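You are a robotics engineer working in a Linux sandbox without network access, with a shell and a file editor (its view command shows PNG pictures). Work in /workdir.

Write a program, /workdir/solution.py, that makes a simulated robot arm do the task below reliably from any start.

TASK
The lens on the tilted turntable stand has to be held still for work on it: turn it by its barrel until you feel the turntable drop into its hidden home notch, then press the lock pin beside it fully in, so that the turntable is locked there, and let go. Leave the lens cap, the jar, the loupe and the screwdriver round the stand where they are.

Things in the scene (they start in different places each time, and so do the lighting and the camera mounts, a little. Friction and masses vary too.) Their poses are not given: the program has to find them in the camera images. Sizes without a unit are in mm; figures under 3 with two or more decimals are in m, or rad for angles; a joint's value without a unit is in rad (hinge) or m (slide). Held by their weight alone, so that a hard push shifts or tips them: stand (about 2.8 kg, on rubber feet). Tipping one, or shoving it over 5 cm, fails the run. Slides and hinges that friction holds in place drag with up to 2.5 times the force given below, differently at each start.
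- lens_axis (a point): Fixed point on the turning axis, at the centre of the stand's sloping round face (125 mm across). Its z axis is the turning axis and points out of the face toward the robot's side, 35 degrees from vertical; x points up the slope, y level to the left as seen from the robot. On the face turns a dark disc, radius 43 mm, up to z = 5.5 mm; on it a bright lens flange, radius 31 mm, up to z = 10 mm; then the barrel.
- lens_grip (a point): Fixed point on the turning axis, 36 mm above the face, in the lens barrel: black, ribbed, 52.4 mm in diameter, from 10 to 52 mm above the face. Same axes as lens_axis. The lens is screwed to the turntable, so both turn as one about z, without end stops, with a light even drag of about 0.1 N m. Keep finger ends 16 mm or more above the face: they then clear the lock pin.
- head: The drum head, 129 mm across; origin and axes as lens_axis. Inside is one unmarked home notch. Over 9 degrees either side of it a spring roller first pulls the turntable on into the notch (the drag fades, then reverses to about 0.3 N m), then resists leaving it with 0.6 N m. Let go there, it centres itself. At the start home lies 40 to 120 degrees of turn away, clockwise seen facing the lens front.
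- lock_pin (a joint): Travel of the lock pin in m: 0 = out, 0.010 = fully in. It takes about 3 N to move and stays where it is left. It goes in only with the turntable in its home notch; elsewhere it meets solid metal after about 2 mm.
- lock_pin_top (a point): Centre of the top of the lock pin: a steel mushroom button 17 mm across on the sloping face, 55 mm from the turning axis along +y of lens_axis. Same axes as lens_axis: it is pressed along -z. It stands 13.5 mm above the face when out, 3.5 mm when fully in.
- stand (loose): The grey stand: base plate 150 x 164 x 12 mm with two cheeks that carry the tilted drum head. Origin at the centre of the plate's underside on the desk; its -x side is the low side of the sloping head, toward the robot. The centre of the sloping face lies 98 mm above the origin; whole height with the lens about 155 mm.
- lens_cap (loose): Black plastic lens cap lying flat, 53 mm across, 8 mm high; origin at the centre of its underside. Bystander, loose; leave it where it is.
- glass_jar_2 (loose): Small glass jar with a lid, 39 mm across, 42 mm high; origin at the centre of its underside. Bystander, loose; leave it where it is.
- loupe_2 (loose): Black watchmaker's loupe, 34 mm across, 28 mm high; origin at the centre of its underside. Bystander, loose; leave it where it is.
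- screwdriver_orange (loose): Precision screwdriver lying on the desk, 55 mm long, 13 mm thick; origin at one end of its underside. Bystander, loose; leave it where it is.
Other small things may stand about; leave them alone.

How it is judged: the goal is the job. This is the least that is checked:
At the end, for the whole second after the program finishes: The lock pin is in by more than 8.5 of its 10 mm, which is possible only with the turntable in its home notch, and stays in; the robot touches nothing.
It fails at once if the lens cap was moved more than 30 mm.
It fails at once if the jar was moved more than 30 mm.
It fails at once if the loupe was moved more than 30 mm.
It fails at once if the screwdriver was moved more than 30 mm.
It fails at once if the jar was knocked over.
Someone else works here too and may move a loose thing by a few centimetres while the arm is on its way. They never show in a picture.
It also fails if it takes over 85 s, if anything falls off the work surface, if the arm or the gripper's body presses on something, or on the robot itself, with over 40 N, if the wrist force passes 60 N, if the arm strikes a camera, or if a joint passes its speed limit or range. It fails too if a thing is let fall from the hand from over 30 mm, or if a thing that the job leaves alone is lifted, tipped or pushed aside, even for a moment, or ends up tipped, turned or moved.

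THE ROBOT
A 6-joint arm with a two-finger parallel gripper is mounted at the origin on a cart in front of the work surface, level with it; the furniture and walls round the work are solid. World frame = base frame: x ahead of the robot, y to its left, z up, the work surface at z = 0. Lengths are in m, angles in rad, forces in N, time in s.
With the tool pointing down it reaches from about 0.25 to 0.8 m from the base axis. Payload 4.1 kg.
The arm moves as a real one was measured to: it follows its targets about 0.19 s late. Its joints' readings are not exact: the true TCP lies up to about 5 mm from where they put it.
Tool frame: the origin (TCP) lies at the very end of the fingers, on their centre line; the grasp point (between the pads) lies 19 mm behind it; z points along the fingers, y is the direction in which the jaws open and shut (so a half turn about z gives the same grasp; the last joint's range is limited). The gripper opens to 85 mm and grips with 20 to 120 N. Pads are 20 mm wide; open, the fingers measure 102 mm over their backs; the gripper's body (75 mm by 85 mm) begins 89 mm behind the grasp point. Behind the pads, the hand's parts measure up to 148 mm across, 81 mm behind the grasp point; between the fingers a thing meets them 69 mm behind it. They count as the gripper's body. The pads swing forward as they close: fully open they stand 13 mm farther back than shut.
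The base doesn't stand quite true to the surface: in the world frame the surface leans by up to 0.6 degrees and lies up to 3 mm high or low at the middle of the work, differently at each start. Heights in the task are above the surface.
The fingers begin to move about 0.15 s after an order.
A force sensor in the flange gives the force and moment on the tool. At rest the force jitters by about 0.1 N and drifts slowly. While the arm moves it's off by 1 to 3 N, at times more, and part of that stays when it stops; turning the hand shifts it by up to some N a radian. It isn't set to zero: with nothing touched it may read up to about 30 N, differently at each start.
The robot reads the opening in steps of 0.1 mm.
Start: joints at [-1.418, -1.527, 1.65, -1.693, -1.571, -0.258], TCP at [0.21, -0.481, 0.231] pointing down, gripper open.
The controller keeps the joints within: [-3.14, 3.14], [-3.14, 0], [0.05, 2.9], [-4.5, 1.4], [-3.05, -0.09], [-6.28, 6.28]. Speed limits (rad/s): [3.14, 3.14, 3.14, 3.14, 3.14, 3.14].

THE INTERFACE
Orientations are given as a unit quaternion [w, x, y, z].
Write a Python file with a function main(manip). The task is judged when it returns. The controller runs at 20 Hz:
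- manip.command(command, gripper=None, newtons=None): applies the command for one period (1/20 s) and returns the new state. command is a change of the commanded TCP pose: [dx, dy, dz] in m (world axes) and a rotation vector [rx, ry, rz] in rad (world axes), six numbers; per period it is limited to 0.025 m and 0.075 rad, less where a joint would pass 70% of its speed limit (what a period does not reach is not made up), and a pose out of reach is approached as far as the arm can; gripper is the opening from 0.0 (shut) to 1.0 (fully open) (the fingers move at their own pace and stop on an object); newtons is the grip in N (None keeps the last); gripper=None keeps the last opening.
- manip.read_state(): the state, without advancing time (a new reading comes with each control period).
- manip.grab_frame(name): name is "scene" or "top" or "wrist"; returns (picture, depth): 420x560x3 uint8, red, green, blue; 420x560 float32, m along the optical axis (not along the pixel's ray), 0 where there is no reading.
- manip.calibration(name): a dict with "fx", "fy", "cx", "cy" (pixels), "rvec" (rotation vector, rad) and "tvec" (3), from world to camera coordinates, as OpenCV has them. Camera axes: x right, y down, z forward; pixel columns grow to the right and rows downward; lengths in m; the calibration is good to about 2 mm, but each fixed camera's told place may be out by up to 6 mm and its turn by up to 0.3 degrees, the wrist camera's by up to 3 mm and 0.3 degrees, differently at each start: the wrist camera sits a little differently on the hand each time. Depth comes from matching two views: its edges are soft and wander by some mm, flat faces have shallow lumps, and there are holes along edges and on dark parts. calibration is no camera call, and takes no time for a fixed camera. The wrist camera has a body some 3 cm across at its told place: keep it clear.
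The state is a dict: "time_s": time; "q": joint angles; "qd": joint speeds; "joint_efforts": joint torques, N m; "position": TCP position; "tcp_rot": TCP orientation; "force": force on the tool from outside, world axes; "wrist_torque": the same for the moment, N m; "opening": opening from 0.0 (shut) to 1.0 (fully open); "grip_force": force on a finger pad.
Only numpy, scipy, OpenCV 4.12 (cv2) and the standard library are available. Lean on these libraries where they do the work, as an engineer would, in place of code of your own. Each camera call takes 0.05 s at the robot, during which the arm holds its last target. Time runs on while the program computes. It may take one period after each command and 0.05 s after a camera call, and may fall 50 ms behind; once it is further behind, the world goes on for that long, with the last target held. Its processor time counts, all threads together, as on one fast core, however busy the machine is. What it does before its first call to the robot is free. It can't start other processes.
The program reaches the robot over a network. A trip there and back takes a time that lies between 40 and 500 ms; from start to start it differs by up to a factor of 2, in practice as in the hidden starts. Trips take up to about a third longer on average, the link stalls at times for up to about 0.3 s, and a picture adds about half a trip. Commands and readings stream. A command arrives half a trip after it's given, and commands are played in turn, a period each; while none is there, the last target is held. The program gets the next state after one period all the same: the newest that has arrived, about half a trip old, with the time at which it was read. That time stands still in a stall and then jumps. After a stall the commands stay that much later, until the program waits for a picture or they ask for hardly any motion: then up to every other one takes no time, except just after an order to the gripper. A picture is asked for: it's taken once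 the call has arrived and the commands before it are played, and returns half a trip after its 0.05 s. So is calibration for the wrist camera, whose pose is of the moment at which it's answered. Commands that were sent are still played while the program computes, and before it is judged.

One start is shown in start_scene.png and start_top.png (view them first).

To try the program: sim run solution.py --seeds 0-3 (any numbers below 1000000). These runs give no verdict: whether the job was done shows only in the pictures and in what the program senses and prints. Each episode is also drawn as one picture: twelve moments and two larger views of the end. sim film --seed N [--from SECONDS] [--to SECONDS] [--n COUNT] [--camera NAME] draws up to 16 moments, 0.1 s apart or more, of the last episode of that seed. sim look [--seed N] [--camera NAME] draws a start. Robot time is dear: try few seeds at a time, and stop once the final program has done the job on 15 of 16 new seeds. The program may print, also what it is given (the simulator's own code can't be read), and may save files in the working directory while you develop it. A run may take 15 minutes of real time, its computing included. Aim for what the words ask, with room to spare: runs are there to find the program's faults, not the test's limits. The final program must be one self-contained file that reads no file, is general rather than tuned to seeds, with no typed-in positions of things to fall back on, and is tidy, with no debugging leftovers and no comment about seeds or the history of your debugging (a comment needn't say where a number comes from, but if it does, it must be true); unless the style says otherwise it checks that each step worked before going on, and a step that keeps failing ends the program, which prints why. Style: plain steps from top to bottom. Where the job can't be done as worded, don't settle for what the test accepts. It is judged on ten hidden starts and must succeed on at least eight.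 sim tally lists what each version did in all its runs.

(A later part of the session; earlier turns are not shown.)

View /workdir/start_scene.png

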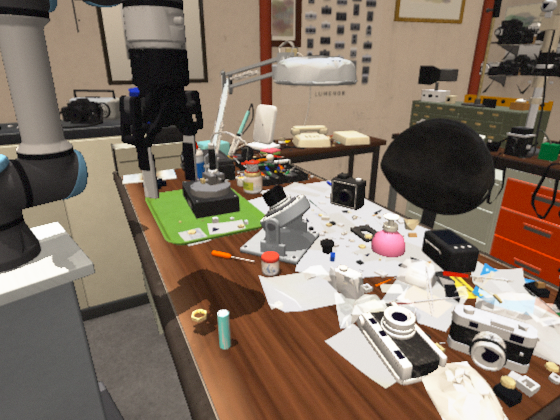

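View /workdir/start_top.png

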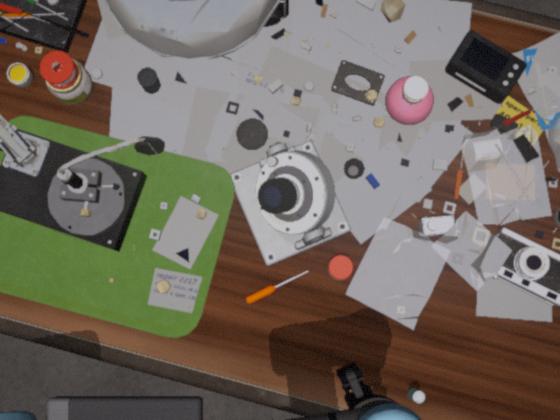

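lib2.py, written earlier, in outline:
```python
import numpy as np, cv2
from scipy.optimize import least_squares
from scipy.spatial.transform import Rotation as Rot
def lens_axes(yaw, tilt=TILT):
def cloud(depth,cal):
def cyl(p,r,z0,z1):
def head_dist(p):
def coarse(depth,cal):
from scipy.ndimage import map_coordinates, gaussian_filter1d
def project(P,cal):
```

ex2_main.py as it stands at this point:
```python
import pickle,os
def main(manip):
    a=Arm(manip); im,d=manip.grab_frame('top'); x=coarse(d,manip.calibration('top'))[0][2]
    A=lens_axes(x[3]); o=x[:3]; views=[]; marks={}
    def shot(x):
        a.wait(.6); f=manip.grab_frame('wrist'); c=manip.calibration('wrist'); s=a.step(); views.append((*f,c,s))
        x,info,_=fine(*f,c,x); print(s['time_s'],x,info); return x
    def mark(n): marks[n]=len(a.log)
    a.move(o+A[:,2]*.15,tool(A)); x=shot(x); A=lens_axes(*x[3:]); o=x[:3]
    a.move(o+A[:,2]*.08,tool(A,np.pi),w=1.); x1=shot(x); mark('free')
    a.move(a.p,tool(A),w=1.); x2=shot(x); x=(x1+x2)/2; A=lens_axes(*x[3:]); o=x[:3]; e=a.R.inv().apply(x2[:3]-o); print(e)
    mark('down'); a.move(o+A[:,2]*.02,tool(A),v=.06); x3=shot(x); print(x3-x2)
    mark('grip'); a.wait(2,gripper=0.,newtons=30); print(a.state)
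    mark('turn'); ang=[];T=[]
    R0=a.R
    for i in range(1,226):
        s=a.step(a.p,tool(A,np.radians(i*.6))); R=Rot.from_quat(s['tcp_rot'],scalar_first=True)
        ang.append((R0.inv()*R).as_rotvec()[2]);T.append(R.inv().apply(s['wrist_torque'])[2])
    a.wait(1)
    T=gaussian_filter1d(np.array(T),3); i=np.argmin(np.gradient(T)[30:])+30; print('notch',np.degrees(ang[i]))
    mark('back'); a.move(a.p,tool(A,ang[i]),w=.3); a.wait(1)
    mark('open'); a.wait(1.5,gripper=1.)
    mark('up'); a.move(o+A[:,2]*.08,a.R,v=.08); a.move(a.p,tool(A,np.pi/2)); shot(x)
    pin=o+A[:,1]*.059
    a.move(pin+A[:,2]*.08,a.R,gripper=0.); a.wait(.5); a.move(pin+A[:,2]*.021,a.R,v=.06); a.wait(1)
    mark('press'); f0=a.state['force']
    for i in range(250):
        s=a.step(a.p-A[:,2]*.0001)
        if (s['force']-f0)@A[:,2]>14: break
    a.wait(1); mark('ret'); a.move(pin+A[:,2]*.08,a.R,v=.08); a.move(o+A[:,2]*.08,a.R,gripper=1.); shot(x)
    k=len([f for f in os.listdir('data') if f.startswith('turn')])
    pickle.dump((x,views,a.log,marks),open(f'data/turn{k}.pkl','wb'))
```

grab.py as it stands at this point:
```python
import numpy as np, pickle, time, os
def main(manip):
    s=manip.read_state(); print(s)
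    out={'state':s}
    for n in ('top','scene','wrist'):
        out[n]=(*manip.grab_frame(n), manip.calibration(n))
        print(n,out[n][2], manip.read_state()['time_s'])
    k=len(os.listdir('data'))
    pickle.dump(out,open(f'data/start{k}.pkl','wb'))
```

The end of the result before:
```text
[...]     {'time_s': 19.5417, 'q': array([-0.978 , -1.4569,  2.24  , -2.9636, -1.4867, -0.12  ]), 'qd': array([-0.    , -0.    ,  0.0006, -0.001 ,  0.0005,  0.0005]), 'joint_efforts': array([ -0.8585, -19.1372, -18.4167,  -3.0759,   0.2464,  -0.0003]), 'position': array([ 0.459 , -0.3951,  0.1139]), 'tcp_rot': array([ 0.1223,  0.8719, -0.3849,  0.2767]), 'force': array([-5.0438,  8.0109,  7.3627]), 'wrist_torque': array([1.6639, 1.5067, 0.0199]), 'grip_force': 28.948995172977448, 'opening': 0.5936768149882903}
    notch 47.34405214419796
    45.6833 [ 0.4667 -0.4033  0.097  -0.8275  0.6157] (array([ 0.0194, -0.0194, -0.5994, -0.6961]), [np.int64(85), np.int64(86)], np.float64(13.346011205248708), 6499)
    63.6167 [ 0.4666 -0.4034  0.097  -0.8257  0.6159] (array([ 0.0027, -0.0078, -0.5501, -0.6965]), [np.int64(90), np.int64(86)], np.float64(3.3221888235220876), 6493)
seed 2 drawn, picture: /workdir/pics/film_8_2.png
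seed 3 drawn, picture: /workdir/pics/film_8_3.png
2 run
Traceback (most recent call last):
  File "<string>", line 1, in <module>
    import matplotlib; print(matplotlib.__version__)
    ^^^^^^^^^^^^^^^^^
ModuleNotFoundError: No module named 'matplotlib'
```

```bash
cd /workdir; cat > plot.py <<'E'
import numpy as np,cv2
def plot(x,ys,title,W=880,H=300,marks={}):
    im=np.full((H,W,3),255,np.uint8); x=np.asarray(x); ys=[np.asarray(y) for y in ys]
    lo,hi=min(y.min() for y in ys),max(y.max() for y in ys); hi+=1e-9
    X=lambda v:(50+(v-x.min())/(np.ptp(x)+1e-9)*(W-60)); Y=lambda v:H-20-(v-lo)/(hi-lo)*(H-40)
    for v in np.linspace(lo,hi,7): cv2.line(im,(50,int(Y(v))),(W,int(Y(v))),(225,)*3); cv2.putText(im,f'{v:.2f}',(0,int(Y(v))),0,.4,(0,0,0))
    for v in np.linspace(x.min(),x.max(),11): cv2.line(im,(int(X(v)),0),(int(X(v)),H),(225,)*3); cv2.putText(im,f'{v:.1f}',(int(X(v))-20,H-4),0,.4,(0,0,0))
    for n,v in marks.items(): cv2.putText(im,'|'+n,(int(X(v)),28),0,.4,(0,0,0))
    for y,c in zip(ys,[(0,0,255),(0,150,0),(255,0,0),(0,0,0)]): cv2.polylines(im,[np.c_[X(x),Y(y)].astype(np.int32)],False,c)
    cv2.putText(im,title,(60,12),0,.45,(0,0,0)); return im
E
cat > p1.py <<'E'
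from lib2 import *; from plot import plot; import pickle
cols=[]
for k in (0,1):
    x,views,log,m=pickle.load(open(f'data/turn{k}.pkl','rb')); A=lens_axes(*x[3:])
    S=[l[0] for l in log]; g=lambda n:np.array([s[n] for s in S]); R=Rot.from_quat(g('tcp_rot'),scalar_first=True)
    t=g('time_s');F=R.inv().apply(g('force'));T=R.inv().apply(g('wrist_torque')); ang=np.degrees(g('q')[:,5]-g('q')[m['turn'],5])
    F-=F[m['grip']]; z=(g('position')-x[:3])@A[:,2]*1000; zc=(np.array([l[1] for l in log])-x[:3])@A[:,2]*1000
    a=slice(m['turn'],m['open']); p=slice(m['press'],m['ret']+5); mk={n:t[i] for n,i in m.items()}
    cols.append(np.vstack([plot(t,F.T,'F tool',marks=mk),plot(t,[T[:,2]],'Tz',marks=mk),plot(ang[a],[T[a,2],-g('joint_efforts')[a,5]],'Tz v angle'),plot(z[p],(F[p]-F[m['press']]).T,'press v z'),plot(t[p],[z[p]-zc[p]],'z-zc'),plot(t,[g('opening')*85,g('grip_force')],'open')]))
cv2.imwrite('a.png',np.hstack(cols))
E
python3 p1.py
```

View /workdir/a.png

```bash
cd /workdir; sim film --seed 3 --from 50 --to 60 --n 6 --camera wrist
```

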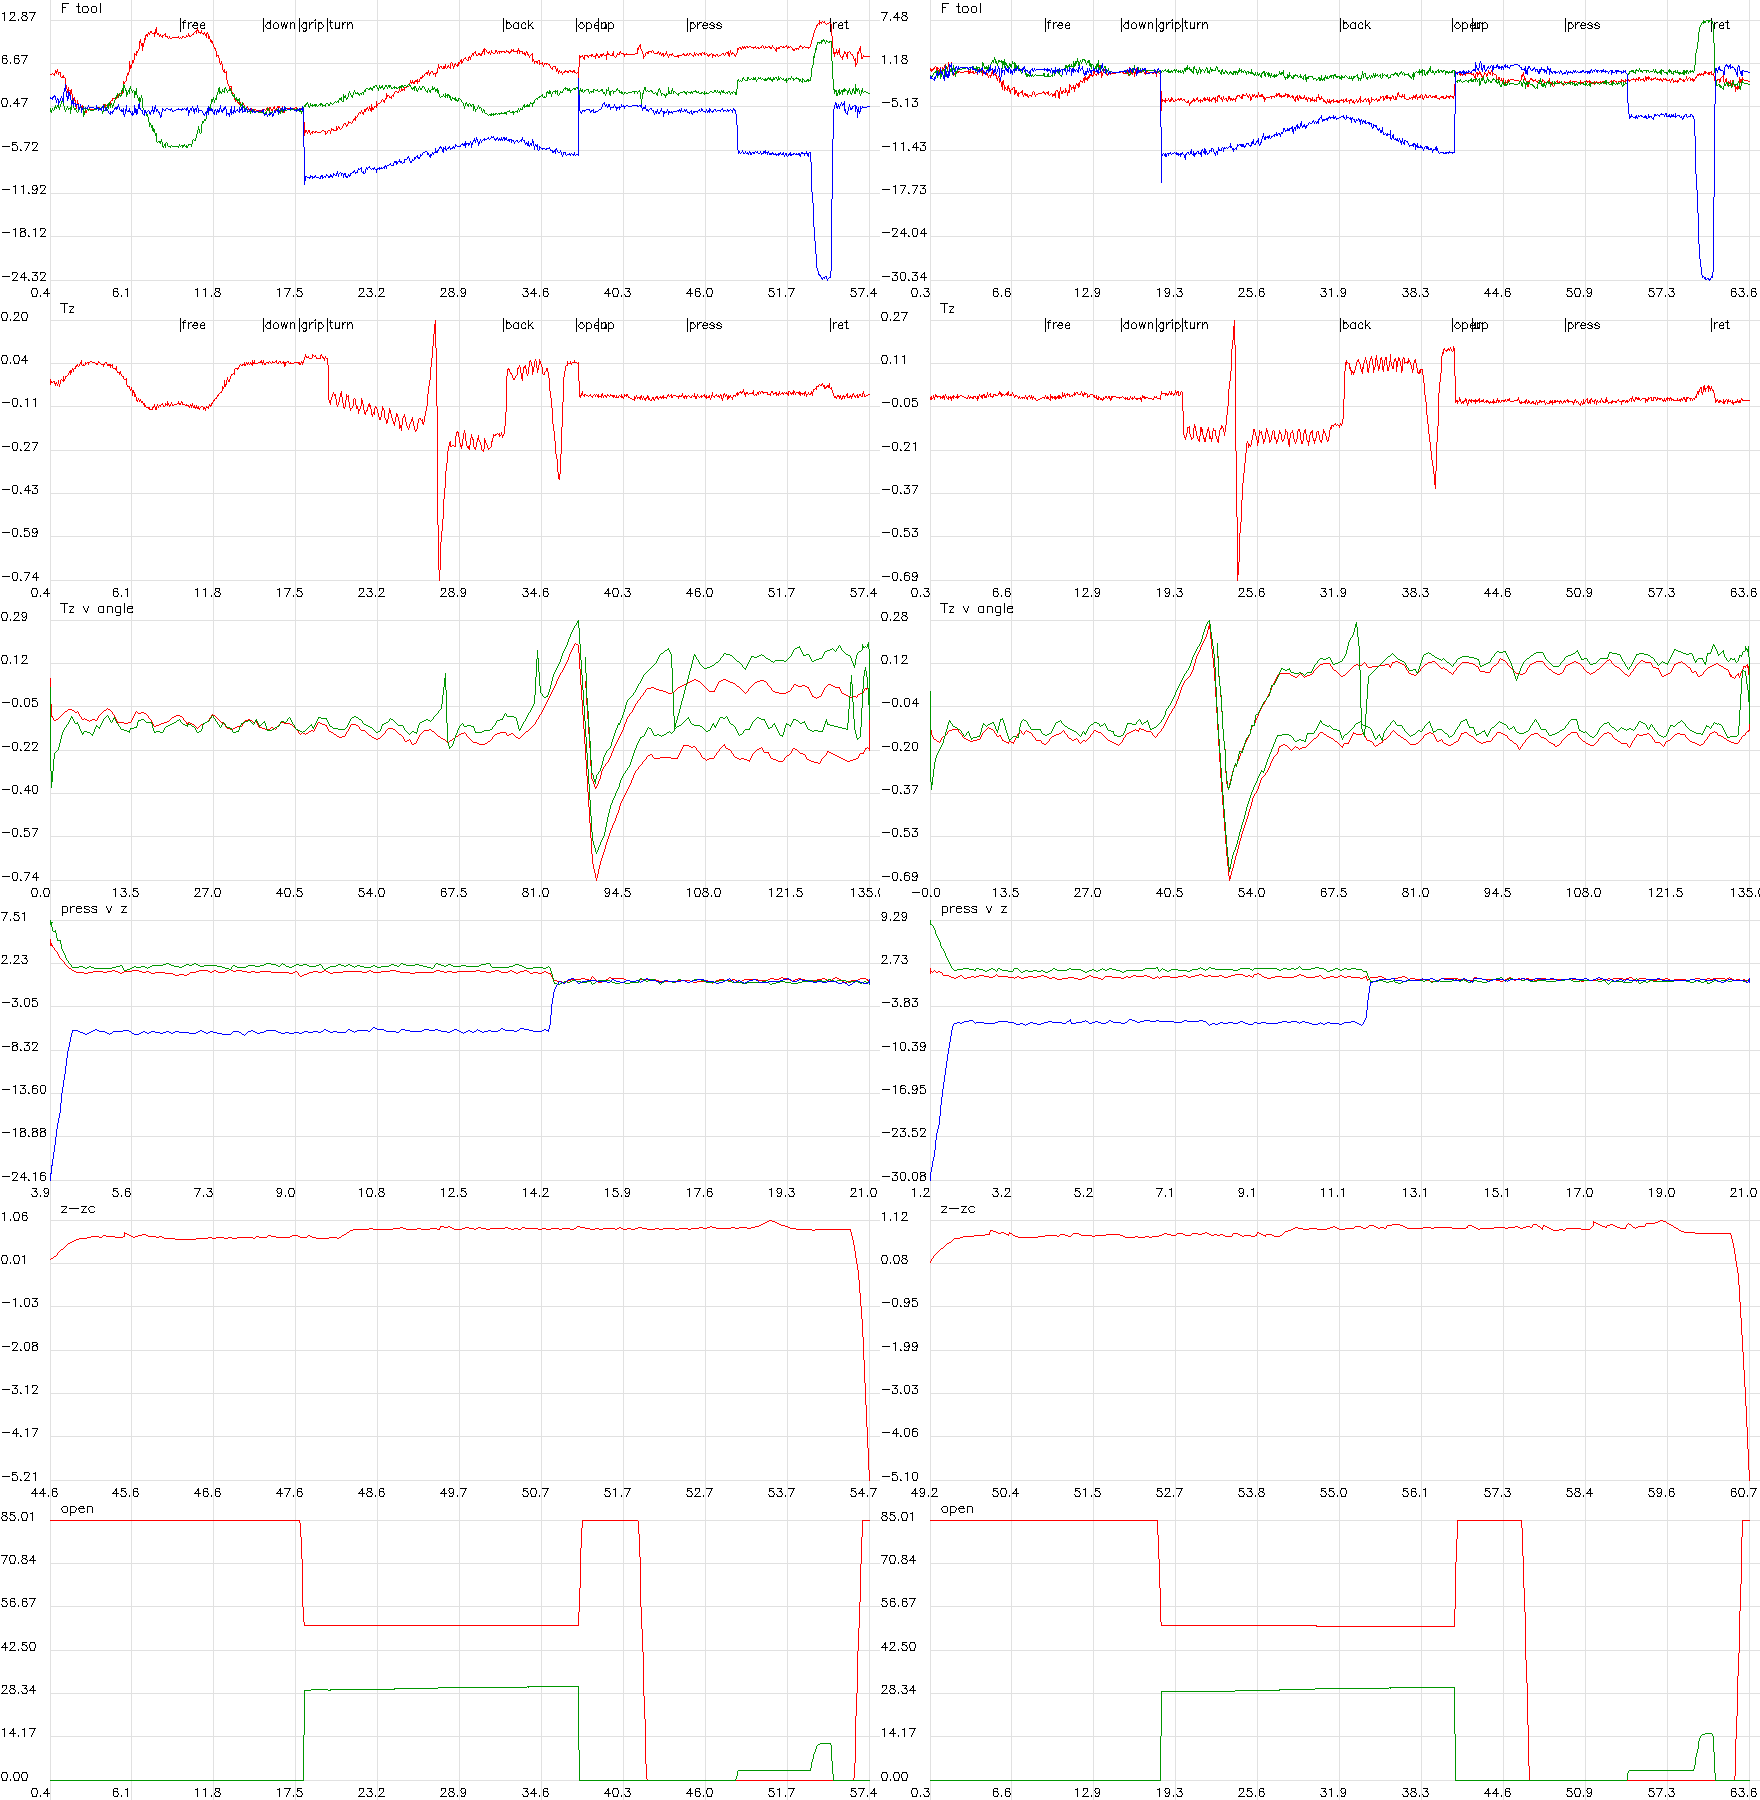

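```text
picture: /workdir/pics/part_0_3.png
```

View /workdir/pics/film_8_3.png

```bash
cd /workdir; cat > solution.py <<'E'
"""Turn the lens on the tilted stand into its home notch, then press the lock pin in.

Lengths are in m and angles in rad. "Roll" is the hand's turn about the lens axis, clockwise seen
facing the lens; at roll 0 the wrist camera is on the high side of the sloping face.
"""
from dataclasses import dataclass, replace

import cv2
import numpy as np
from scipy.ndimage import gaussian_filter1d, map_coordinates
from scipy.optimize import least_squares
from scipy.spatial.transform import Rotation

PERIOD = 0.05
TRIES = 3

# The stand's head. Heights are above its sloping face, except FACE_HEIGHT (above the desk).
FACE_HEIGHT = 0.098
FACE_TILT = np.radians(35)
FACE_RADIUS = 0.0625
DISC_RADIUS, DISC_TOP = 0.043, 0.0055
BARREL_RADIUS, BARREL_TOP = 0.0262, 0.052
HEAD_CYLINDERS = ((0.0645, 0.0), (DISC_RADIUS, DISC_TOP), (0.031, 0.010), (BARREL_RADIUS, BARREL_TOP))
PIN_Y, PIN_OUT, PIN_IN = 0.055, 0.0135, 0.0035

# Heights of the TCP above the face.
FAR_VIEW, HOVER, GRIP_HEIGHT = 0.15, 0.08, 0.02

# Turning. A "lead" is how far the command may run ahead of the newest reading: it bounds the
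# overshoot however late the readings arrive.
FULL_OPENING = 0.085
GRIP_FORCE = 30.0
TURN_SPEED, TURN_LEAD = np.radians(15), np.radians(8)
SEARCH_TURN = np.radians(135)
NOTCH_SWING = 0.5  # N m; from pulling to resisting the roller's moment changes by about 0.9
NOTCH_SHAPE = (np.radians([-9, -1.5, 1.5, 9]), [0, 1, -1, 0])  # the roller's pull against the turn
JAM_FORCE = 30.0

# Pressing. The shut fingers stand edge-on to the barrel, a little outward of the pin's centre so
# that they cannot land on the disc, which is higher than the pin is when in.
PRESS_ROLL = np.radians(90)
PRESS_Y = PIN_Y + 0.004
PRESS_MARGIN = 0.006  # covers the camera's error along the axis
PRESS_SPEED, PRESS_LEAD = 0.003, 0.0013
PIN_STOP_FORCE = 13.0  # sliding the pin takes 7.5 N at most
BUMP_FORCE = 12.0


class StepFailed(Exception):
    """A step did not work; the message says why."""


def retry(step, *args):
    for _ in range(TRIES):
        try:
            return step(*args)
        except StepFailed as error:
            reason = f"{step.__name__}: {error}"
            print(reason)
    raise StepFailed(f"failed {TRIES} times, last with {reason}")


# ---------------------------------------------------------------- seeing

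@dataclass(frozen=True)
class Head:
    """The lens_axis frame as last seen, and the height of the pin's top above the face."""
    origin: np.ndarray
    yaw: float
    tilt: float = FACE_TILT
    pin_top: float = np.nan

    @property
    def rotation(self):
        return Rotation.from_euler("ZY", [self.yaw, -self.tilt])

    @property
    def axis(self):
        return self.rotation.apply([0, 0, 1])

    def to_world(self, points):
        return self.origin + self.rotation.apply(points)

    def to_local(self, points):
        return self.rotation.apply(points - self.origin, inverse=True)

    def hand_pose(self, height, roll, y=0.0):
        """TCP position and orientation with the fingers pointing down the axis."""
        return self.to_world([0, y, height]), self.rotation * Rotation.from_euler("XZ", [np.pi, roll])


def point_cloud(depth, camera):
    """The world point of every pixel."""
    row, column = np.indices(depth.shape)
    rays = np.dstack([(column - camera["cx"]) / camera["fx"], (row - camera["cy"]) / camera["fy"],
                      np.ones(depth.shape)])
    return (rays * depth[..., None] - camera["tvec"]) @ Rotation.from_rotvec(camera["rvec"]).as_matrix()


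def at_head_height(points):
    return np.abs(points[..., 2] - 0.12) < 0.055


def distance_to_head(local):
    """Signed distance of points in the lens_axis frame from the drum, disc, flange and barrel."""
    radii, tops = np.transpose(HEAD_CYLINDERS)
    out = np.hypot(local[:, 0], local[:, 1])[:, None] - radii
    up = local[:, 2:] - tops
    outside = np.hypot(np.maximum(out, 0), np.maximum(up, 0))
    return (outside + np.minimum(np.maximum(out, up), 0)).min(axis=1)


def fit_shape(points, yaw):
    """Fit the head's shape to depth points. Returns the head and the mean misfit."""
    points = points[::len(points) // 500 + 1]
    fit = least_squares(lambda x: distance_to_head(Head(x[:3], x[3]).to_local(points)),
                        [*points[:, :2].mean(axis=0), FACE_HEIGHT, yaw],
                        loss="soft_l1", f_scale=0.002, x_scale=[1, 1, 1, 15], max_nfev=30)
    return Head(fit.x[:3], fit.x[3]), np.abs(fit.fun).mean()


def fit_face_plane(head, points):
    """Refine the axis direction and the face's level on the bare ring round the disc."""
    x, y, z = head.to_local(points).T
    ring = points[(np.abs(np.hypot(x, y) - 0.0525) < 0.0055) & (np.abs(z) < 0.004)
                  & (np.hypot(x, y - PIN_Y) > 0.015)]
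    if len(ring) < 1000:
        raise StepFailed("too little of the stand's face is in view")
    fit = least_squares(lambda p: Head(head.origin, p[0], p[1]).to_local(ring)[:, 2] - p[2],
                        [head.yaw, head.tilt, 0], loss="soft_l1", f_scale=0.0005)
    return Head(head.origin + fit.x[2] * head.axis, fit.x[0], fit.x[1])


def fit_face_centre(head, picture, camera, reach):
    """Refine the centre on the bright ring's two edges, sought within `reach` of where they should be."""
    brightness = np.log(picture.mean(axis=2) + 10)
    to_camera = Rotation.from_rotvec(camera["rvec"])
    eye = head.to_local(to_camera.apply(-camera["tvec"], inverse=True))
    angles = np.radians(np.arange(0, 360, 3))
    spokes = np.column_stack([np.cos(angles), np.sin(angles), 0 * angles])
    offsets = np.arange(-reach, reach, 0.0001)
    rows, found = [], []
    for edge, (radius, top, brighter_outward) in enumerate(((FACE_RADIUS, 0, -1), (DISC_RADIUS, DISC_TOP, 1))):
        samples = spokes[:, None] * (radius + offsets)[:, None]
        samples[spokes @ eye < radius, :, 2] = top  # where the wall is hidden, the outline is its top
        x, y, z = (to_camera.apply(head.to_world(samples.reshape(-1, 3))) + camera["tvec"]).T
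        pixels = [y / z * camera["fy"] + camera["cy"], x / z * camera["fx"] + camera["cx"]]
        profiles = map_coordinates(brightness, pixels, order=1).reshape(len(spokes), -1)
        slopes = brighter_outward * gaussian_filter1d(profiles, 4, order=1)
        clear = slopes.max(axis=1) > 0.008
        rows += [[*spoke[:2], edge == 0, edge == 1] for spoke in spokes[clear]]
        found += list(offsets[slopes[clear].argmax(axis=1)])
    rows = np.reshape(rows, (-1, 4))
    if len(rows) >= len(spokes):
        fit = least_squares(lambda p: rows @ p - found, np.zeros(4),  # centre x, y and both radii
                            loss="cauchy", f_scale=0.0003, x_scale=0.001)
        if np.sum(np.abs(fit.fun) < 0.0005) >= 80:
            return replace(head, origin=head.to_world([*fit.x[:2], 0]))
    raise StepFailed("the edges of the stand's face are not clear")


def look(arm, guess, camera_error=(0, 0, 0)):
    """Measure the head with the wrist camera, the arm at rest. `camera_error` is in tool axes."""
    picture, depth = arm.manip.grab_frame("wrist")
    camera = arm.manip.calibration("wrist")
    points = point_cloud(depth, camera)[depth > 0]
    points = points[np.linalg.norm(points - guess.origin, axis=1) < 0.14]
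    x, y, z = arm.rotation.apply(points - arm.position, inverse=True).T
    points = points[(z > 0) | (np.hypot(x, y) < 0.03) | (np.abs(x) > 0.025)]  # without the open fingers
    high = points[at_head_height(points)]
    if len(high) < 3000:
        raise StepFailed("the stand is not in the wrist camera's view")

    head, _ = fit_shape(high, guess.yaw)
    for reach in (0.005, 0.002):
        head = fit_face_centre(fit_face_plane(head, points), picture, camera, reach)
    if abs(head.tilt - FACE_TILT) > np.radians(3):
        raise StepFailed("what the wrist camera sees does not slope like the stand's face")

    x, y, z = head.to_local(points).T
    on_pin = z[np.hypot(x, y - PIN_Y) < 0.005]
    return replace(head, origin=head.origin - arm.rotation.apply(camera_error),
                   pin_top=np.median(on_pin) if len(on_pin) > 20 else np.nan)


# ---------------------------------------------------------------- moving

class Arm:
    """Keeps the commanded TCP pose (position, rotation) and the newest reading (state)."""

    def __init__(self, manip):
        self.manip = manip
        self.state = manip.read_state()
        self.position = np.array(self.state["position"])
        self.rotation = self.read_rotation()

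    def read_rotation(self):
        return Rotation.from_quat(self.state["tcp_rot"], scalar_first=True)

    def read_in_tool_axes(self, key):
        return self.read_rotation().apply(self.state[key], inverse=True)

    def step(self, position, rotation, **gripper):
        change = np.r_[position - self.position, (rotation * self.rotation.inv()).as_rotvec()]
        self.state = self.manip.command(change, **gripper)
        self.position, self.rotation = position, rotation

    def hold(self, **gripper):
        self.step(self.position, self.rotation, **gripper)

    def wait_until(self, condition, complaint, **gripper):
        for _ in range(round(4 / PERIOD)):
            self.hold(**gripper)
            if condition():
                return
        raise StepFailed(complaint)

    def has_arrived(self):
        return (np.linalg.norm(self.state["position"] - self.position) < 0.002
                and (self.read_rotation() * self.rotation.inv()).magnitude() < 0.005
                and np.abs(self.state["qd"]).max() < 0.005)

    def move(self, position, rotation, speed=0.25, turn_speed=1.2, guarded=False):
        """Move smoothly in a straight line and come to rest. A guarded move backs out of a bump."""
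        start, start_rotation, start_force = self.position, self.rotation, self.state["force"]
        turn = (rotation * start_rotation.inv()).as_rotvec()
        duration = 1.5 * max(np.linalg.norm(position - start) / speed, np.linalg.norm(turn) / turn_speed, 0.2)
        for t in np.linspace(0, 1, int(duration / PERIOD) + 2)[1:]:
            share = t * t * (3 - 2 * t)
            self.step(start + share * (position - start), Rotation.from_rotvec(share * turn) * start_rotation)
            if guarded and np.linalg.norm(self.state["force"] - start_force) > BUMP_FORCE:
                self.move(start, start_rotation)
                raise StepFailed("the hand bumped into something")
        self.wait_until(self.has_arrived, "the arm did not reach its target")

    def open_fingers(self):
        self.wait_until(lambda: self.state["opening"] > 0.98, "the fingers did not open", gripper=1.0)

    def shut_fingers(self):
        """Shut the fingers on whatever is between them. Returns the gap that is left."""
        self.wait_until(lambda: self.state["opening"] < 0.02 or self.state["grip_force"] > 0.7 * GRIP_FORCE,
                        "the fingers did not shut", gripper=0.0, newtons=GRIP_FORCE)
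        return self.state["opening"] * FULL_OPENING


# ---------------------------------------------------------------- the steps

def find_stand(manip):
    """Of the raised things in the top camera's depth, take the one shaped like the head."""
    _, depth = manip.grab_frame("top")
    camera = manip.calibration("top")
    points = point_cloud(depth, camera)
    raised = (depth > 0) & at_head_height(points)
    count, labels = cv2.connectedComponents(
        cv2.morphologyEx(raised.astype(np.uint8), cv2.MORPH_CLOSE, np.ones((3, 3))))
    areas = np.bincount(labels[raised], depth[raised] ** 2, count) / (camera["fx"] * camera["fy"])
    fits = []
    for label in np.flatnonzero((areas > 0.006) & (areas < 0.025)):
        blob = points[raised & (labels == label)]
        x, y, _ = blob.mean(axis=0)
        fits.append(fit_shape(blob, yaw=np.arctan2(y, x)))  # the face slopes toward the robot's side
    head, misfit = min(fits, key=lambda fit: fit[1], default=(None, np.inf))
    if misfit > 0.0055:
        raise StepFailed("nothing in the top view is shaped like the stand")
    return head


def view_stand(arm, head):
    """Look from far enough to be clear of the stand even if it has been moved meanwhile."""
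    arm.move(*head.hand_pose(FAR_VIEW, PRESS_ROLL))
    return look(arm, head)


def hover_over(arm, head, roll, camera_error=(0, 0, 0)):
    """Bring the open hand over the lens and look; follow the stand if it has been moved."""
    arm.open_fingers()
    for _ in range(TRIES):
        arm.move(*head.hand_pose(HOVER, roll))
        expected, head = head, look(arm, head, camera_error)
        if np.linalg.norm(head.origin - expected.origin) < 0.01:
            return head
    raise StepFailed("the stand is somewhere else at every look")


def measure_camera_error(arm, head):
    """The camera's error turns with the hand and the stand doesn't, so two rolls tell them apart."""
    first = hover_over(arm, head, PRESS_ROLL)
    first_axes = arm.rotation.as_matrix()
    second = hover_over(arm, first, 0)
    difference = (arm.rotation.as_matrix() - first_axes)[:, :2]
    error = np.r_[np.linalg.lstsq(difference, second.origin - first.origin, rcond=None)[0], 0]
    if np.linalg.norm(error) > 0.007:
        raise StepFailed("two views of the stand disagree")
    return replace(second, origin=second.origin - arm.rotation.apply(error)), error


def grip_barrel(arm, head, camera_error):
    head = hover_over(arm, head, 0, camera_error)
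    arm.move(*head.hand_pose(HOVER, 0))
    arm.move(*head.hand_pose(GRIP_HEIGHT, 0), speed=0.06, guarded=True)
    try:
        if np.linalg.norm(look(arm, head, camera_error).origin - head.origin) > 0.003:
            raise StepFailed("the barrel is not centred between the fingers")
        gap = arm.shut_fingers()
        if abs(gap - 2 * BARREL_RADIUS) > 0.005:
            raise StepFailed(f"the fingers shut to {gap * 1000:.1f} mm, which is not the barrel")
    except StepFailed:
        let_go(arm, head)
        raise
    return head


def feel_for_notch(arm, head, start, end):
    """Turn from roll `start` toward `end` until the roller's pull gives way to resistance.

    Returns the roll of the notch's middle, or None if no notch was felt.
    """
    direction, length = np.sign(end - start), abs(end - start)
    _, start_rotation = head.hand_pose(GRIP_HEIGHT, start)
    start_force = arm.read_in_tool_axes("force")
    turned, pull = [0.0], [direction * arm.read_in_tool_axes("wrist_torque")[2]]
    target, felt = 0.0, False
    for _ in range(round(25 / PERIOD)):
        if not felt:
            target = min(target + TURN_SPEED * PERIOD, turned[-1] + TURN_LEAD, length)
        arm.step(*head.hand_pose(GRIP_HEIGHT, start + direction * target))
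        if np.linalg.norm(arm.read_in_tool_axes("force") - start_force) > JAM_FORCE:
            raise StepFailed("the hand strains against the stand while turning")
        turned.append(direction * (start_rotation.inv() * arm.read_rotation()).as_rotvec()[2])
        pull.append(direction * arm.read_in_tool_axes("wrist_torque")[2])
        recent = np.compress(np.array(turned) > turned[-1] - np.radians(12), pull)
        felt = felt or recent.max() - pull[-1] > NOTCH_SWING
        if (felt or target == length) and arm.has_arrived():
            break
    if not felt:
        return None

    near = np.array(turned) > turned[-1] - np.radians(25)
    turned, pull = np.compress(near, turned), np.compress(near, pull)
    middles = turned[-1] - np.radians(np.arange(0, 12, 0.05))
    matches = [np.corrcoef(pull, np.interp(turned - middle, *NOTCH_SHAPE))[0, 1] for middle in middles]
    return start + direction * middles[np.argmax(matches)] if max(matches) > 0.8 else None


def turn_into_notch(arm, head, start):
    """Search clockwise from roll `start`, and once more on the way back if need be."""
    arm.move(*head.hand_pose(GRIP_HEIGHT, start), turn_speed=TURN_SPEED)
    notch = feel_for_notch(arm, head, start, SEARCH_TURN)
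    if notch is None:
        print("no notch felt; searching on the way back")
        arm.move(*head.hand_pose(GRIP_HEIGHT, SEARCH_TURN), turn_speed=2 * TURN_SPEED)
        notch = feel_for_notch(arm, head, SEARCH_TURN, start)
    if notch is None:
        raise StepFailed("no notch was felt either way")
    arm.move(*head.hand_pose(GRIP_HEIGHT, notch), turn_speed=TURN_SPEED)
    print(f"notch felt after {np.degrees(notch):.1f} degrees")


def let_go(arm, head):
    arm.open_fingers()
    arm.move(head.to_world([0, 0, HOVER]), arm.rotation, speed=0.1)


def push_to_stop(arm, head):
    """Push down the axis until the force shows a solid stop."""
    start_force = arm.state["force"]
    target = head.to_local(arm.position)[2]
    for _ in range(round(20 / PERIOD)):
        if (arm.state["force"] - start_force) @ head.axis > PIN_STOP_FORCE:
            return
        height = head.to_local(arm.state["position"])[2]
        if height < PIN_IN - PRESS_MARGIN:
            break
        target = max(target - PRESS_SPEED * PERIOD, height - PRESS_LEAD)
        arm.step(*head.hand_pose(target, PRESS_ROLL, PRESS_Y))
    raise StepFailed("the fingers felt no stop under the pin")


def view_pin(arm, head, camera_error):
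    head = hover_over(arm, head, PRESS_ROLL, camera_error)
    if not PIN_IN - 0.002 < head.pin_top < PIN_OUT + 0.002:
        raise StepFailed("the pin cannot be seen")
    return head


def press_pin(arm, head, camera_error):
    head = view_pin(arm, head, camera_error)
    over_pin = head.hand_pose(HOVER, PRESS_ROLL, PRESS_Y)
    arm.move(*over_pin)
    arm.shut_fingers()
    arm.move(*head.hand_pose(head.pin_top + PRESS_MARGIN, PRESS_ROLL, PRESS_Y), speed=0.06, guarded=True)
    try:
        push_to_stop(arm, head)
    finally:
        arm.move(*over_pin, speed=0.1)
    return head


def main(manip):
    arm = Arm(manip)
    try:
        head = retry(find_stand, manip)
        head = retry(view_stand, arm, head)
        head, camera_error = retry(measure_camera_error, arm, head)

        # Should the pin not go in, the second search begins a little back, before the notch.
        for search_start in (0.0, np.radians(-20)):
            head = retry(grip_barrel, arm, head, camera_error)
            try:
                turn_into_notch(arm, head, search_start)
            finally:
                let_go(arm, head)

            head = retry(press_pin, arm, head, camera_error)
            head = retry(view_pin, arm, head, camera_error)
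            print(f"the pin stands {head.pin_top * 1000:.1f} mm above the face")
            if head.pin_top < PIN_IN + 0.001:
                print("done: the turntable is locked in its home notch")
                return
        raise StepFailed("the pin does not go fully in")
    except StepFailed as error:
        print(f"gave up: {error}")
E
cat > t_off.py <<'E'
import pickle,time,numpy as np, solution as S
from scipy.spatial.transform import Rotation as Rot
np.set_printoptions(precision=4,suppress=True,linewidth=160)
class M:
    def __init__(s,im,d,c): s.f=(im,d); s.c=c
    def grab_frame(s,n): return s.f
    def calibration(s,n): return s.c
for k in range(4):
    d=pickle.load(open(f'data/start{k}.pkl','rb')); t=time.time(); h=S.find_stand(M(*d['top'])); print(h,time.time()-t)
rng=np.random.default_rng(0)
for f in ('view0','view1','turn0','turn1'):
    x,views,*_=pickle.load(open(f'data/{f}.pkl','rb'))
    for im,d,c,s in views:
        class A: manip=M(im,d,c); position=s['position']; rotation=Rot.from_quat(s['tcp_rot'],scalar_first=True)
        t=time.time();h=S.look(A,S.Head(x[:3],x[3]));t=time.time()-t; errs=[]
        for i in range(6):
            a=rng.uniform(0,7)
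            try: errs.append(np.linalg.norm(S.look(A,S.Head(x[:3]+.06*np.array([np.cos(a),np.sin(a),0]),x[3]+rng.uniform(-.4,.4))).origin-h.origin)*1000)
            except S.StepFailed as e: errs.append(-1)
        print(f,h.origin,np.degrees([h.yaw,h.tilt]),round(h.pin_top*1000,1),round(t,2),np.round(errs,2))
E
python3 t_off.py
```

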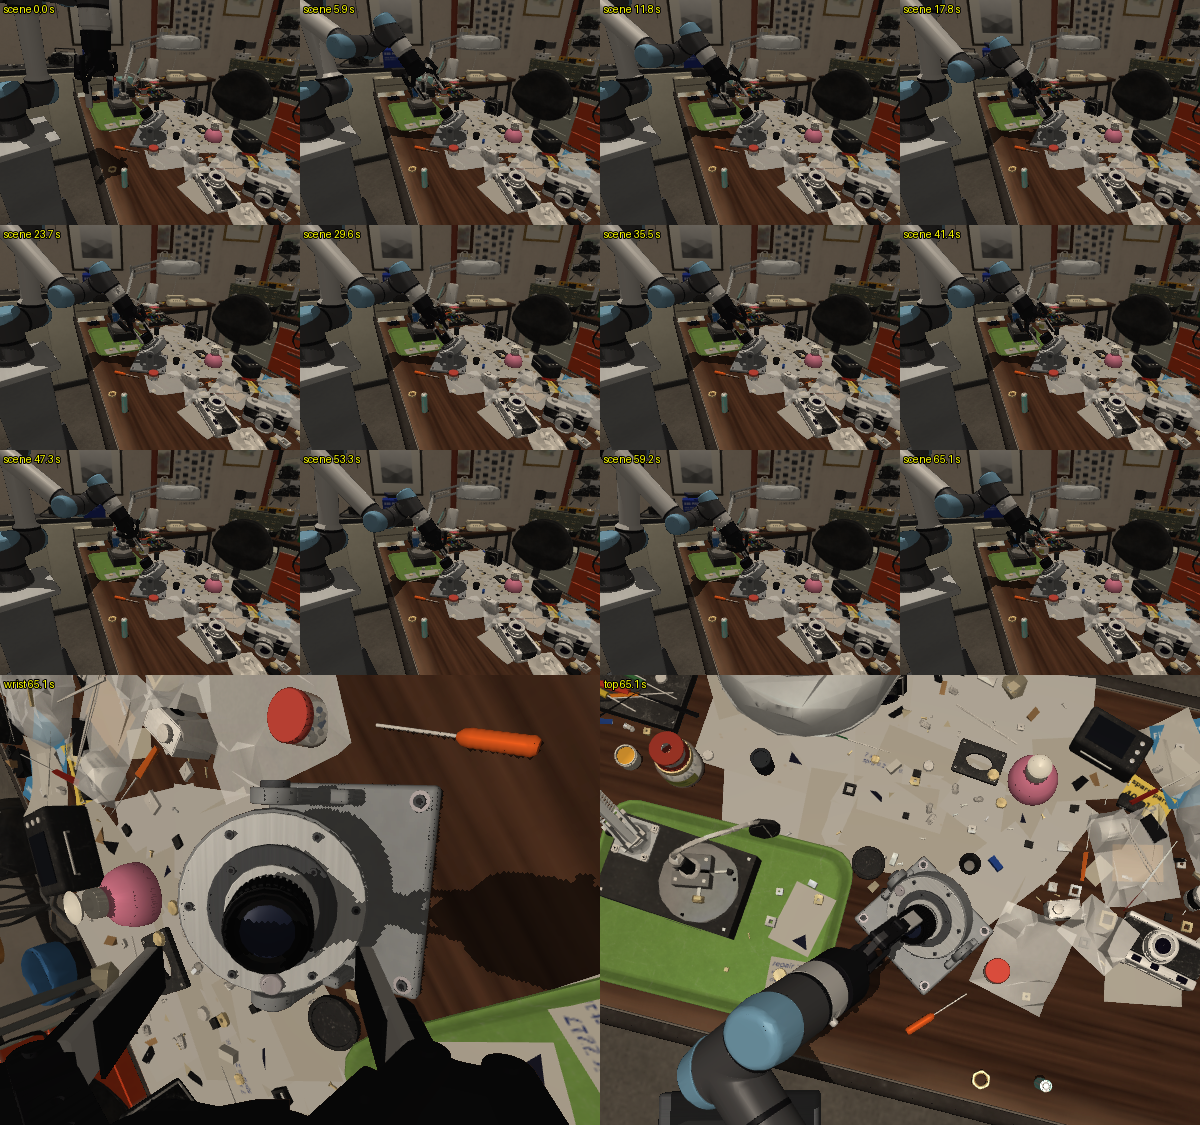

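```text
Head(origin=array([ 0.4912, -0.392 ,  0.0888]), yaw=np.float64(-1.0275683102252058), tilt=np.float64(0.6108652381980153), pin_top=nan) 0.16839838027954102
Head(origin=array([ 0.4653, -0.409 ,  0.0951]), yaw=np.float64(-0.7912085078889344), tilt=np.float64(0.6108652381980153), pin_top=nan) 0.1109776496887207
Head(origin=array([ 0.4883, -0.4004,  0.095 ]), yaw=np.float64(-1.187156697976857), tilt=np.float64(0.6108652381980153), pin_top=nan) 0.16919326782226562
Head(origin=array([ 0.5203, -0.3995,  0.0969]), yaw=np.float64(-1.1712626181336208), tilt=np.float64(0.6108652381980153), pin_top=nan) 0.11400127410888672
view0 [ 0.5159 -0.3998  0.1002] [-67.5613  34.6116] 13.3 0.17 [0.   0.02 0.   0.   0.   0.  ]
view0 [ 0.5158 -0.4002  0.1007] [-67.3585  34.4901] 13.2 0.19 [0.   0.   0.   0.   0.   0.01]
view0 [ 0.5176 -0.3994  0.1007] [-67.4254  34.6688] 13.3 0.2 [0.   0.   0.01 0.   0.01 0.  ]
view0 [ 0.5193 -0.3998  0.1015] [-67.662   34.8339] 13.5 0.17 [0.   0.   0.   0.   0.01 0.  ]
view0 [ 0.5199 -0.4012  0.1026] [-67.9409  34.8853] 13.5 0.18 [0.01 0.   0.   0.01 0.01 0.01]
view0 [ 0.5191 -0.4028  0.1034] [-68.1429  34.816 ] 13.3 0.19 [0.   0.01 0.01 0.01 0.01 0.  ]
view1 [ 0.4951 -0.3939  0.0982] [-62.776   34.6257] 13.6 0.18 [0. 0. 0. 0. 0. 0.]
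view1 [ 0.4953 -0.3943  0.0985] [-62.9004  34.5591] 13.2 0.17 [0.   0.01 0.   0.01 0.01 0.  ]
view1 [ 0.4965 -0.395   0.0995] [-62.7281  34.6467] 13.2 0.19 [0.01 0.   0.01 0.01 0.01 0.01]
view1 [ 0.4968 -0.3964  0.1004] [-62.8212  34.7975] 13.2 0.2 [0.01 0.   0.   0.   0.01 0.  ]
view1 [ 0.4956 -0.3978  0.1008] [-62.9319  34.8641] 13.1 0.21 [0. 0. 0. 0. 0. 0.]
view1 [ 0.494  -0.3982  0.1004] [-63.1556  34.8378] 13.5 0.15 [0.01 0.01 0.01 0.   0.01 0.  ]
turn0 [ 0.4815 -0.3981  0.0955] [-65.3876  34.5646] 13.3 0.17 [0.   0.01 0.   0.   0.01 0.01]
turn0 [ 0.4859 -0.401   0.0989] [-64.7341  34.7519] 13.3 0.18 [0.01 0.01 0.01 0.01 0.01 0.01]
turn0 [ 0.4818 -0.3982  0.096 ] [-65.2692  34.5225] 13.6 0.18 [0.   0.01 0.   0.01 0.01 0.  ]
turn0 [ 0.4821 -0.3991  0.0969] [-65.2486  34.4106] 13.6 0.17 [0.9  0.91 0.   0.87 0.88 0.89]
turn0 [ 0.4859 -0.3974  0.0967] [-64.8038  34.4407] 12.9 0.16 [0.01 0.01 0.   0.01 0.   0.  ]
turn0 [ 0.4858 -0.3974  0.0967] [-64.8164  34.418 ] 3.0 0.15 [0.01 0.   0.01 0.01 0.01 0.01]
turn1 [ 0.4664 -0.4034  0.0967] [-47.5248  35.1161] 13.6 0.12 [0.01 0.01 0.01 0.01 0.01 0.01]
turn1 [ 0.4673 -0.4037  0.0975] [-47.7703  35.4009] 13.4 0.17 [0.   0.01 0.01 0.01 0.   0.01]
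turn1 [ 0.4663 -0.4037  0.0971] [-47.5153  34.9862] 13.4 0.16 [0.   0.   0.   0.   0.01 0.01]
turn1 [ 0.4665 -0.4043  0.0975] [-47.4865  34.9507] 13.8 0.17 [0. 0. 0. 0. 0. 0.]
turn1 [ 0.4667 -0.4033  0.097 ] [-47.41    35.2785] 13.3 0.13 [0.   0.   0.01 0.   0.   0.  ]
turn1 [ 0.4666 -0.4034  0.097 ] [-47.3104  35.2842] 3.3 0.14 [0.01 0.01 0.01 0.01 0.   0.01]
```

```bash
cd /workdir; python3 - <<'E'
s=open('solution.py').read()
s=s.replace('''        recent = np.compress(np.array(turned) > turned[-1] - np.radians(12), pull)
        felt = felt or recent.max() - pull[-1] > NOTCH_SWING
''','''        since = max(turned[-1] - np.radians(12), np.radians(2))  # the drag builds up over the first bit
        recent = np.compress(np.array(turned) > since, pull)
        felt = felt or recent.max(initial=-np.inf) - pull[-1] > NOTCH_SWING
''')
open('solution.py','w').write(s)
E
cat > wrap_tail.py <<'E'

import pickle, os
_main, _look = main, look
class Proxy:
    def __init__(s,m): s.m=m; s.log=[]; s.frames=[]
    def command(s,c,**k):
        st=s.m.command(c,**k); s.log.append((st,c)); return st
    def read_state(s): return s.m.read_state()
    def grab_frame(s,n):
        f=s.m.grab_frame(n); s.frames.append([n,*f]); return f
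    def calibration(s,n):
        c=s.m.calibration(n); s.frames[-1]+= [c,s.m.read_state()]; return c
def look(arm,g,e=(0,0,0)):
    h=_look(arm,g,e); print(f"  t={arm.state['time_s']:.1f} look",np.round(h.origin*1000,1),np.round(np.degrees([h.yaw,h.tilt]),1),round(h.pin_top*1000,1),'shift',round(np.linalg.norm(h.origin-g.origin)*1000,1),np.round(np.array(e)*1000,1)); return h
def main(m):
    p=Proxy(m)
    try: _main(p)
    finally:
        k=len([f for f in os.listdir('data') if f.startswith('run')]); print('log',k)
        pickle.dump((p.log,p.frames),open(f'data/run{k}.pkl','wb'))
E
cat solution.py wrap_tail.py > logged.py; sim run logged.py --seeds 4-7
```

```text
seed 4: ran (43.28 s, 0.45 s of it while the program computed)
  peaks (forces smoothed over 0.04 s; joint_speed as a share of its limit): {'wrist_N': 25.16, 'joint_speed': 0.55}
  printed:
      t=3.1 look [ 544.5 -377.3  101.7] [-66.   34.9] 13.3 shift 6.8 [0 0 0]
      t=5.0 look [ 544.8 -377.8  101.4] [-66.   34.9] 13.4 shift 0.7 [0 0 0]
      t=8.2 look [ 545.1 -378.8  102.1] [-66.1  34.8] 13.3 shift 1.2 [0 0 0]
      t=9.7 look [ 545.6 -378.   101.9] [-66.1  34.8] 13.4 shift 0.1 [0.5 0.6 0. ]
      t=12.6 look [ 545.9 -378.7  101.9] [-66.1  34.6] 13.9 shift 0.7 [0.5 0.6 0. ]
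    notch felt after 88.7 degrees
      t=25.6 look [ 545.6 -378.   101.8] [-65.9  34.9] 13.3 shift 0.0 [0.5 0.6 0. ]
      t=41.3 look [ 545.6 -378.1  101.8] [-66.1  35. ] 3.3 shift 0.1 [0.5 0.6 0. ]
    the pin stands 3.3 mm above the face
    done: the turntable is locked in its home notch
    log 2
seed 5: ran (39.44 s, 0.43 s of it while the program computed)
  peaks (forces smoothed over 0.04 s; joint_speed as a share of its limit): {'wrist_N': 23.28, 'joint_speed': 0.44}
  printed:
      t=2.7 look [ 538.  -421.9   96.1] [-37.9  34.5] 13.2 shift 7.8 [0 0 0]
      t=4.3 look [ 538.2 -422.2   96.4] [-37.9  34.7] 13.1 shift 0.5 [0 0 0]
      t=7.5 look [ 540.7 -423.5   98.3] [-38.   34.5] 13.4 shift 3.4 [0 0 0]
      t=8.9 look [ 540.3 -421.3   97.2] [-37.9  34.6] 13.3 shift 0.1 [1.9 1.4 0. ]
      t=11.9 look [ 540.5 -421.6   97.5] [-38.   34.5] 14.0 shift 0.5 [1.9 1.4 0. ]
    notch felt after 58.2 degrees
      t=23.4 look [ 540.2 -421.5   97.2] [-37.9  34.7] 13.2 shift 0.2 [1.9 1.4 0. ]
      t=37.6 look [ 540.4 -421.7   97.2] [-37.9  34.7] 3.1 shift 0.3 [1.9 1.4 0. ]
    the pin stands 3.1 mm above the face
    done: the turntable is locked in its home notch
    log 0
seed 6: ran (47.58 s, 0.52 s of it while the program computed)
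  peaks (forces smoothed over 0.04 s; joint_speed as a share of its limit): {'wrist_N': 19.51, 'joint_speed': 0.54}
  printed:
      t=3.3 look [ 544.6 -389.5  104.2] [-61.7  34.7] 13.0 shift 8.0 [0 0 0]
      t=5.1 look [ 544.6 -390.   104. ] [-61.8  34.7] 13.2 shift 0.5 [0 0 0]
      t=8.5 look [ 543.7 -391.7  104.7] [-62.   34.4] 13.4 shift 2.1 [0 0 0]
      t=10.0 look [ 545.1 -391.2  104.8] [-61.9  34.4] 13.3 shift 0.1 [-0.2  1.5  0. ]
      t=13.2 look [ 545.3 -391.7  104.8] [-61.8  34.4] 13.4 shift 0.6 [-0.2  1.5  0. ]
    notch felt after 103.8 degrees
      t=28.2 look [ 545.2 -391.1  104.8] [-61.7  34.7] 13.4 shift 0.1 [-0.2  1.5  0. ]
      t=45.5 look [ 545.3 -391.3  104.8] [-61.8  34.7] 3.4 shift 0.2 [-0.2  1.5  0. ]
    the pin stands 3.4 mm above the face
    done: the turntable is locked in its home notch
    log 3
seed 7: ran (40.44 s, 0.52 s of it while the program computed)
  peaks (forces smoothed over 0.04 s; joint_speed as a share of its limit): {'wrist_N': 26.06, 'joint_speed': 0.47}
  printed:
      t=2.7 look [ 515.4 -421.6  100.8] [-49.8  34.7] 12.8 shift 3.6 [0 0 0]
      t=4.3 look [ 515.6 -422.1  101.1] [-49.7  34.7] 13.4 shift 0.6 [0 0 0]
      t=7.5 look [ 514.4 -422.1  100.6] [-50.2  34.5] 13.2 shift 1.3 [0 0 0]
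      t=8.8 look [ 514.9 -422.6  101.1] [-50.2  34.5] 13.1 shift 0.1 [-0.9 -0.   0. ]
      t=11.7 look [ 515.2 -423.1  101.5] [-50.1  34.4] 13.8 shift 0.7 [-0.9 -0.   0. ]
    notch felt after 77.3 degrees
      t=23.9 look [ 514.8 -422.7  101.1] [-49.6  34.7] 13.3 shift 0.1 [-0.9 -0.   0. ]
      t=38.6 look [ 514.8 -422.7  101.1] [-49.7  34.7] 3.3 shift 0.0 [-0.9 -0.   0. ]
    the pin stands 3.3 mm above the face
    done: the turntable is locked in its home notch
    log 1
seed 4 drawn, picture: /workdir/pics/film_12_4.png
seed 5 drawn, picture: /workdir/pics/film_12_5.png
seed 6 drawn, picture: /workdir/pics/film_12_6.png
seed 7 drawn, picture: /workdir/pics/film_12_7.png
4 run
```

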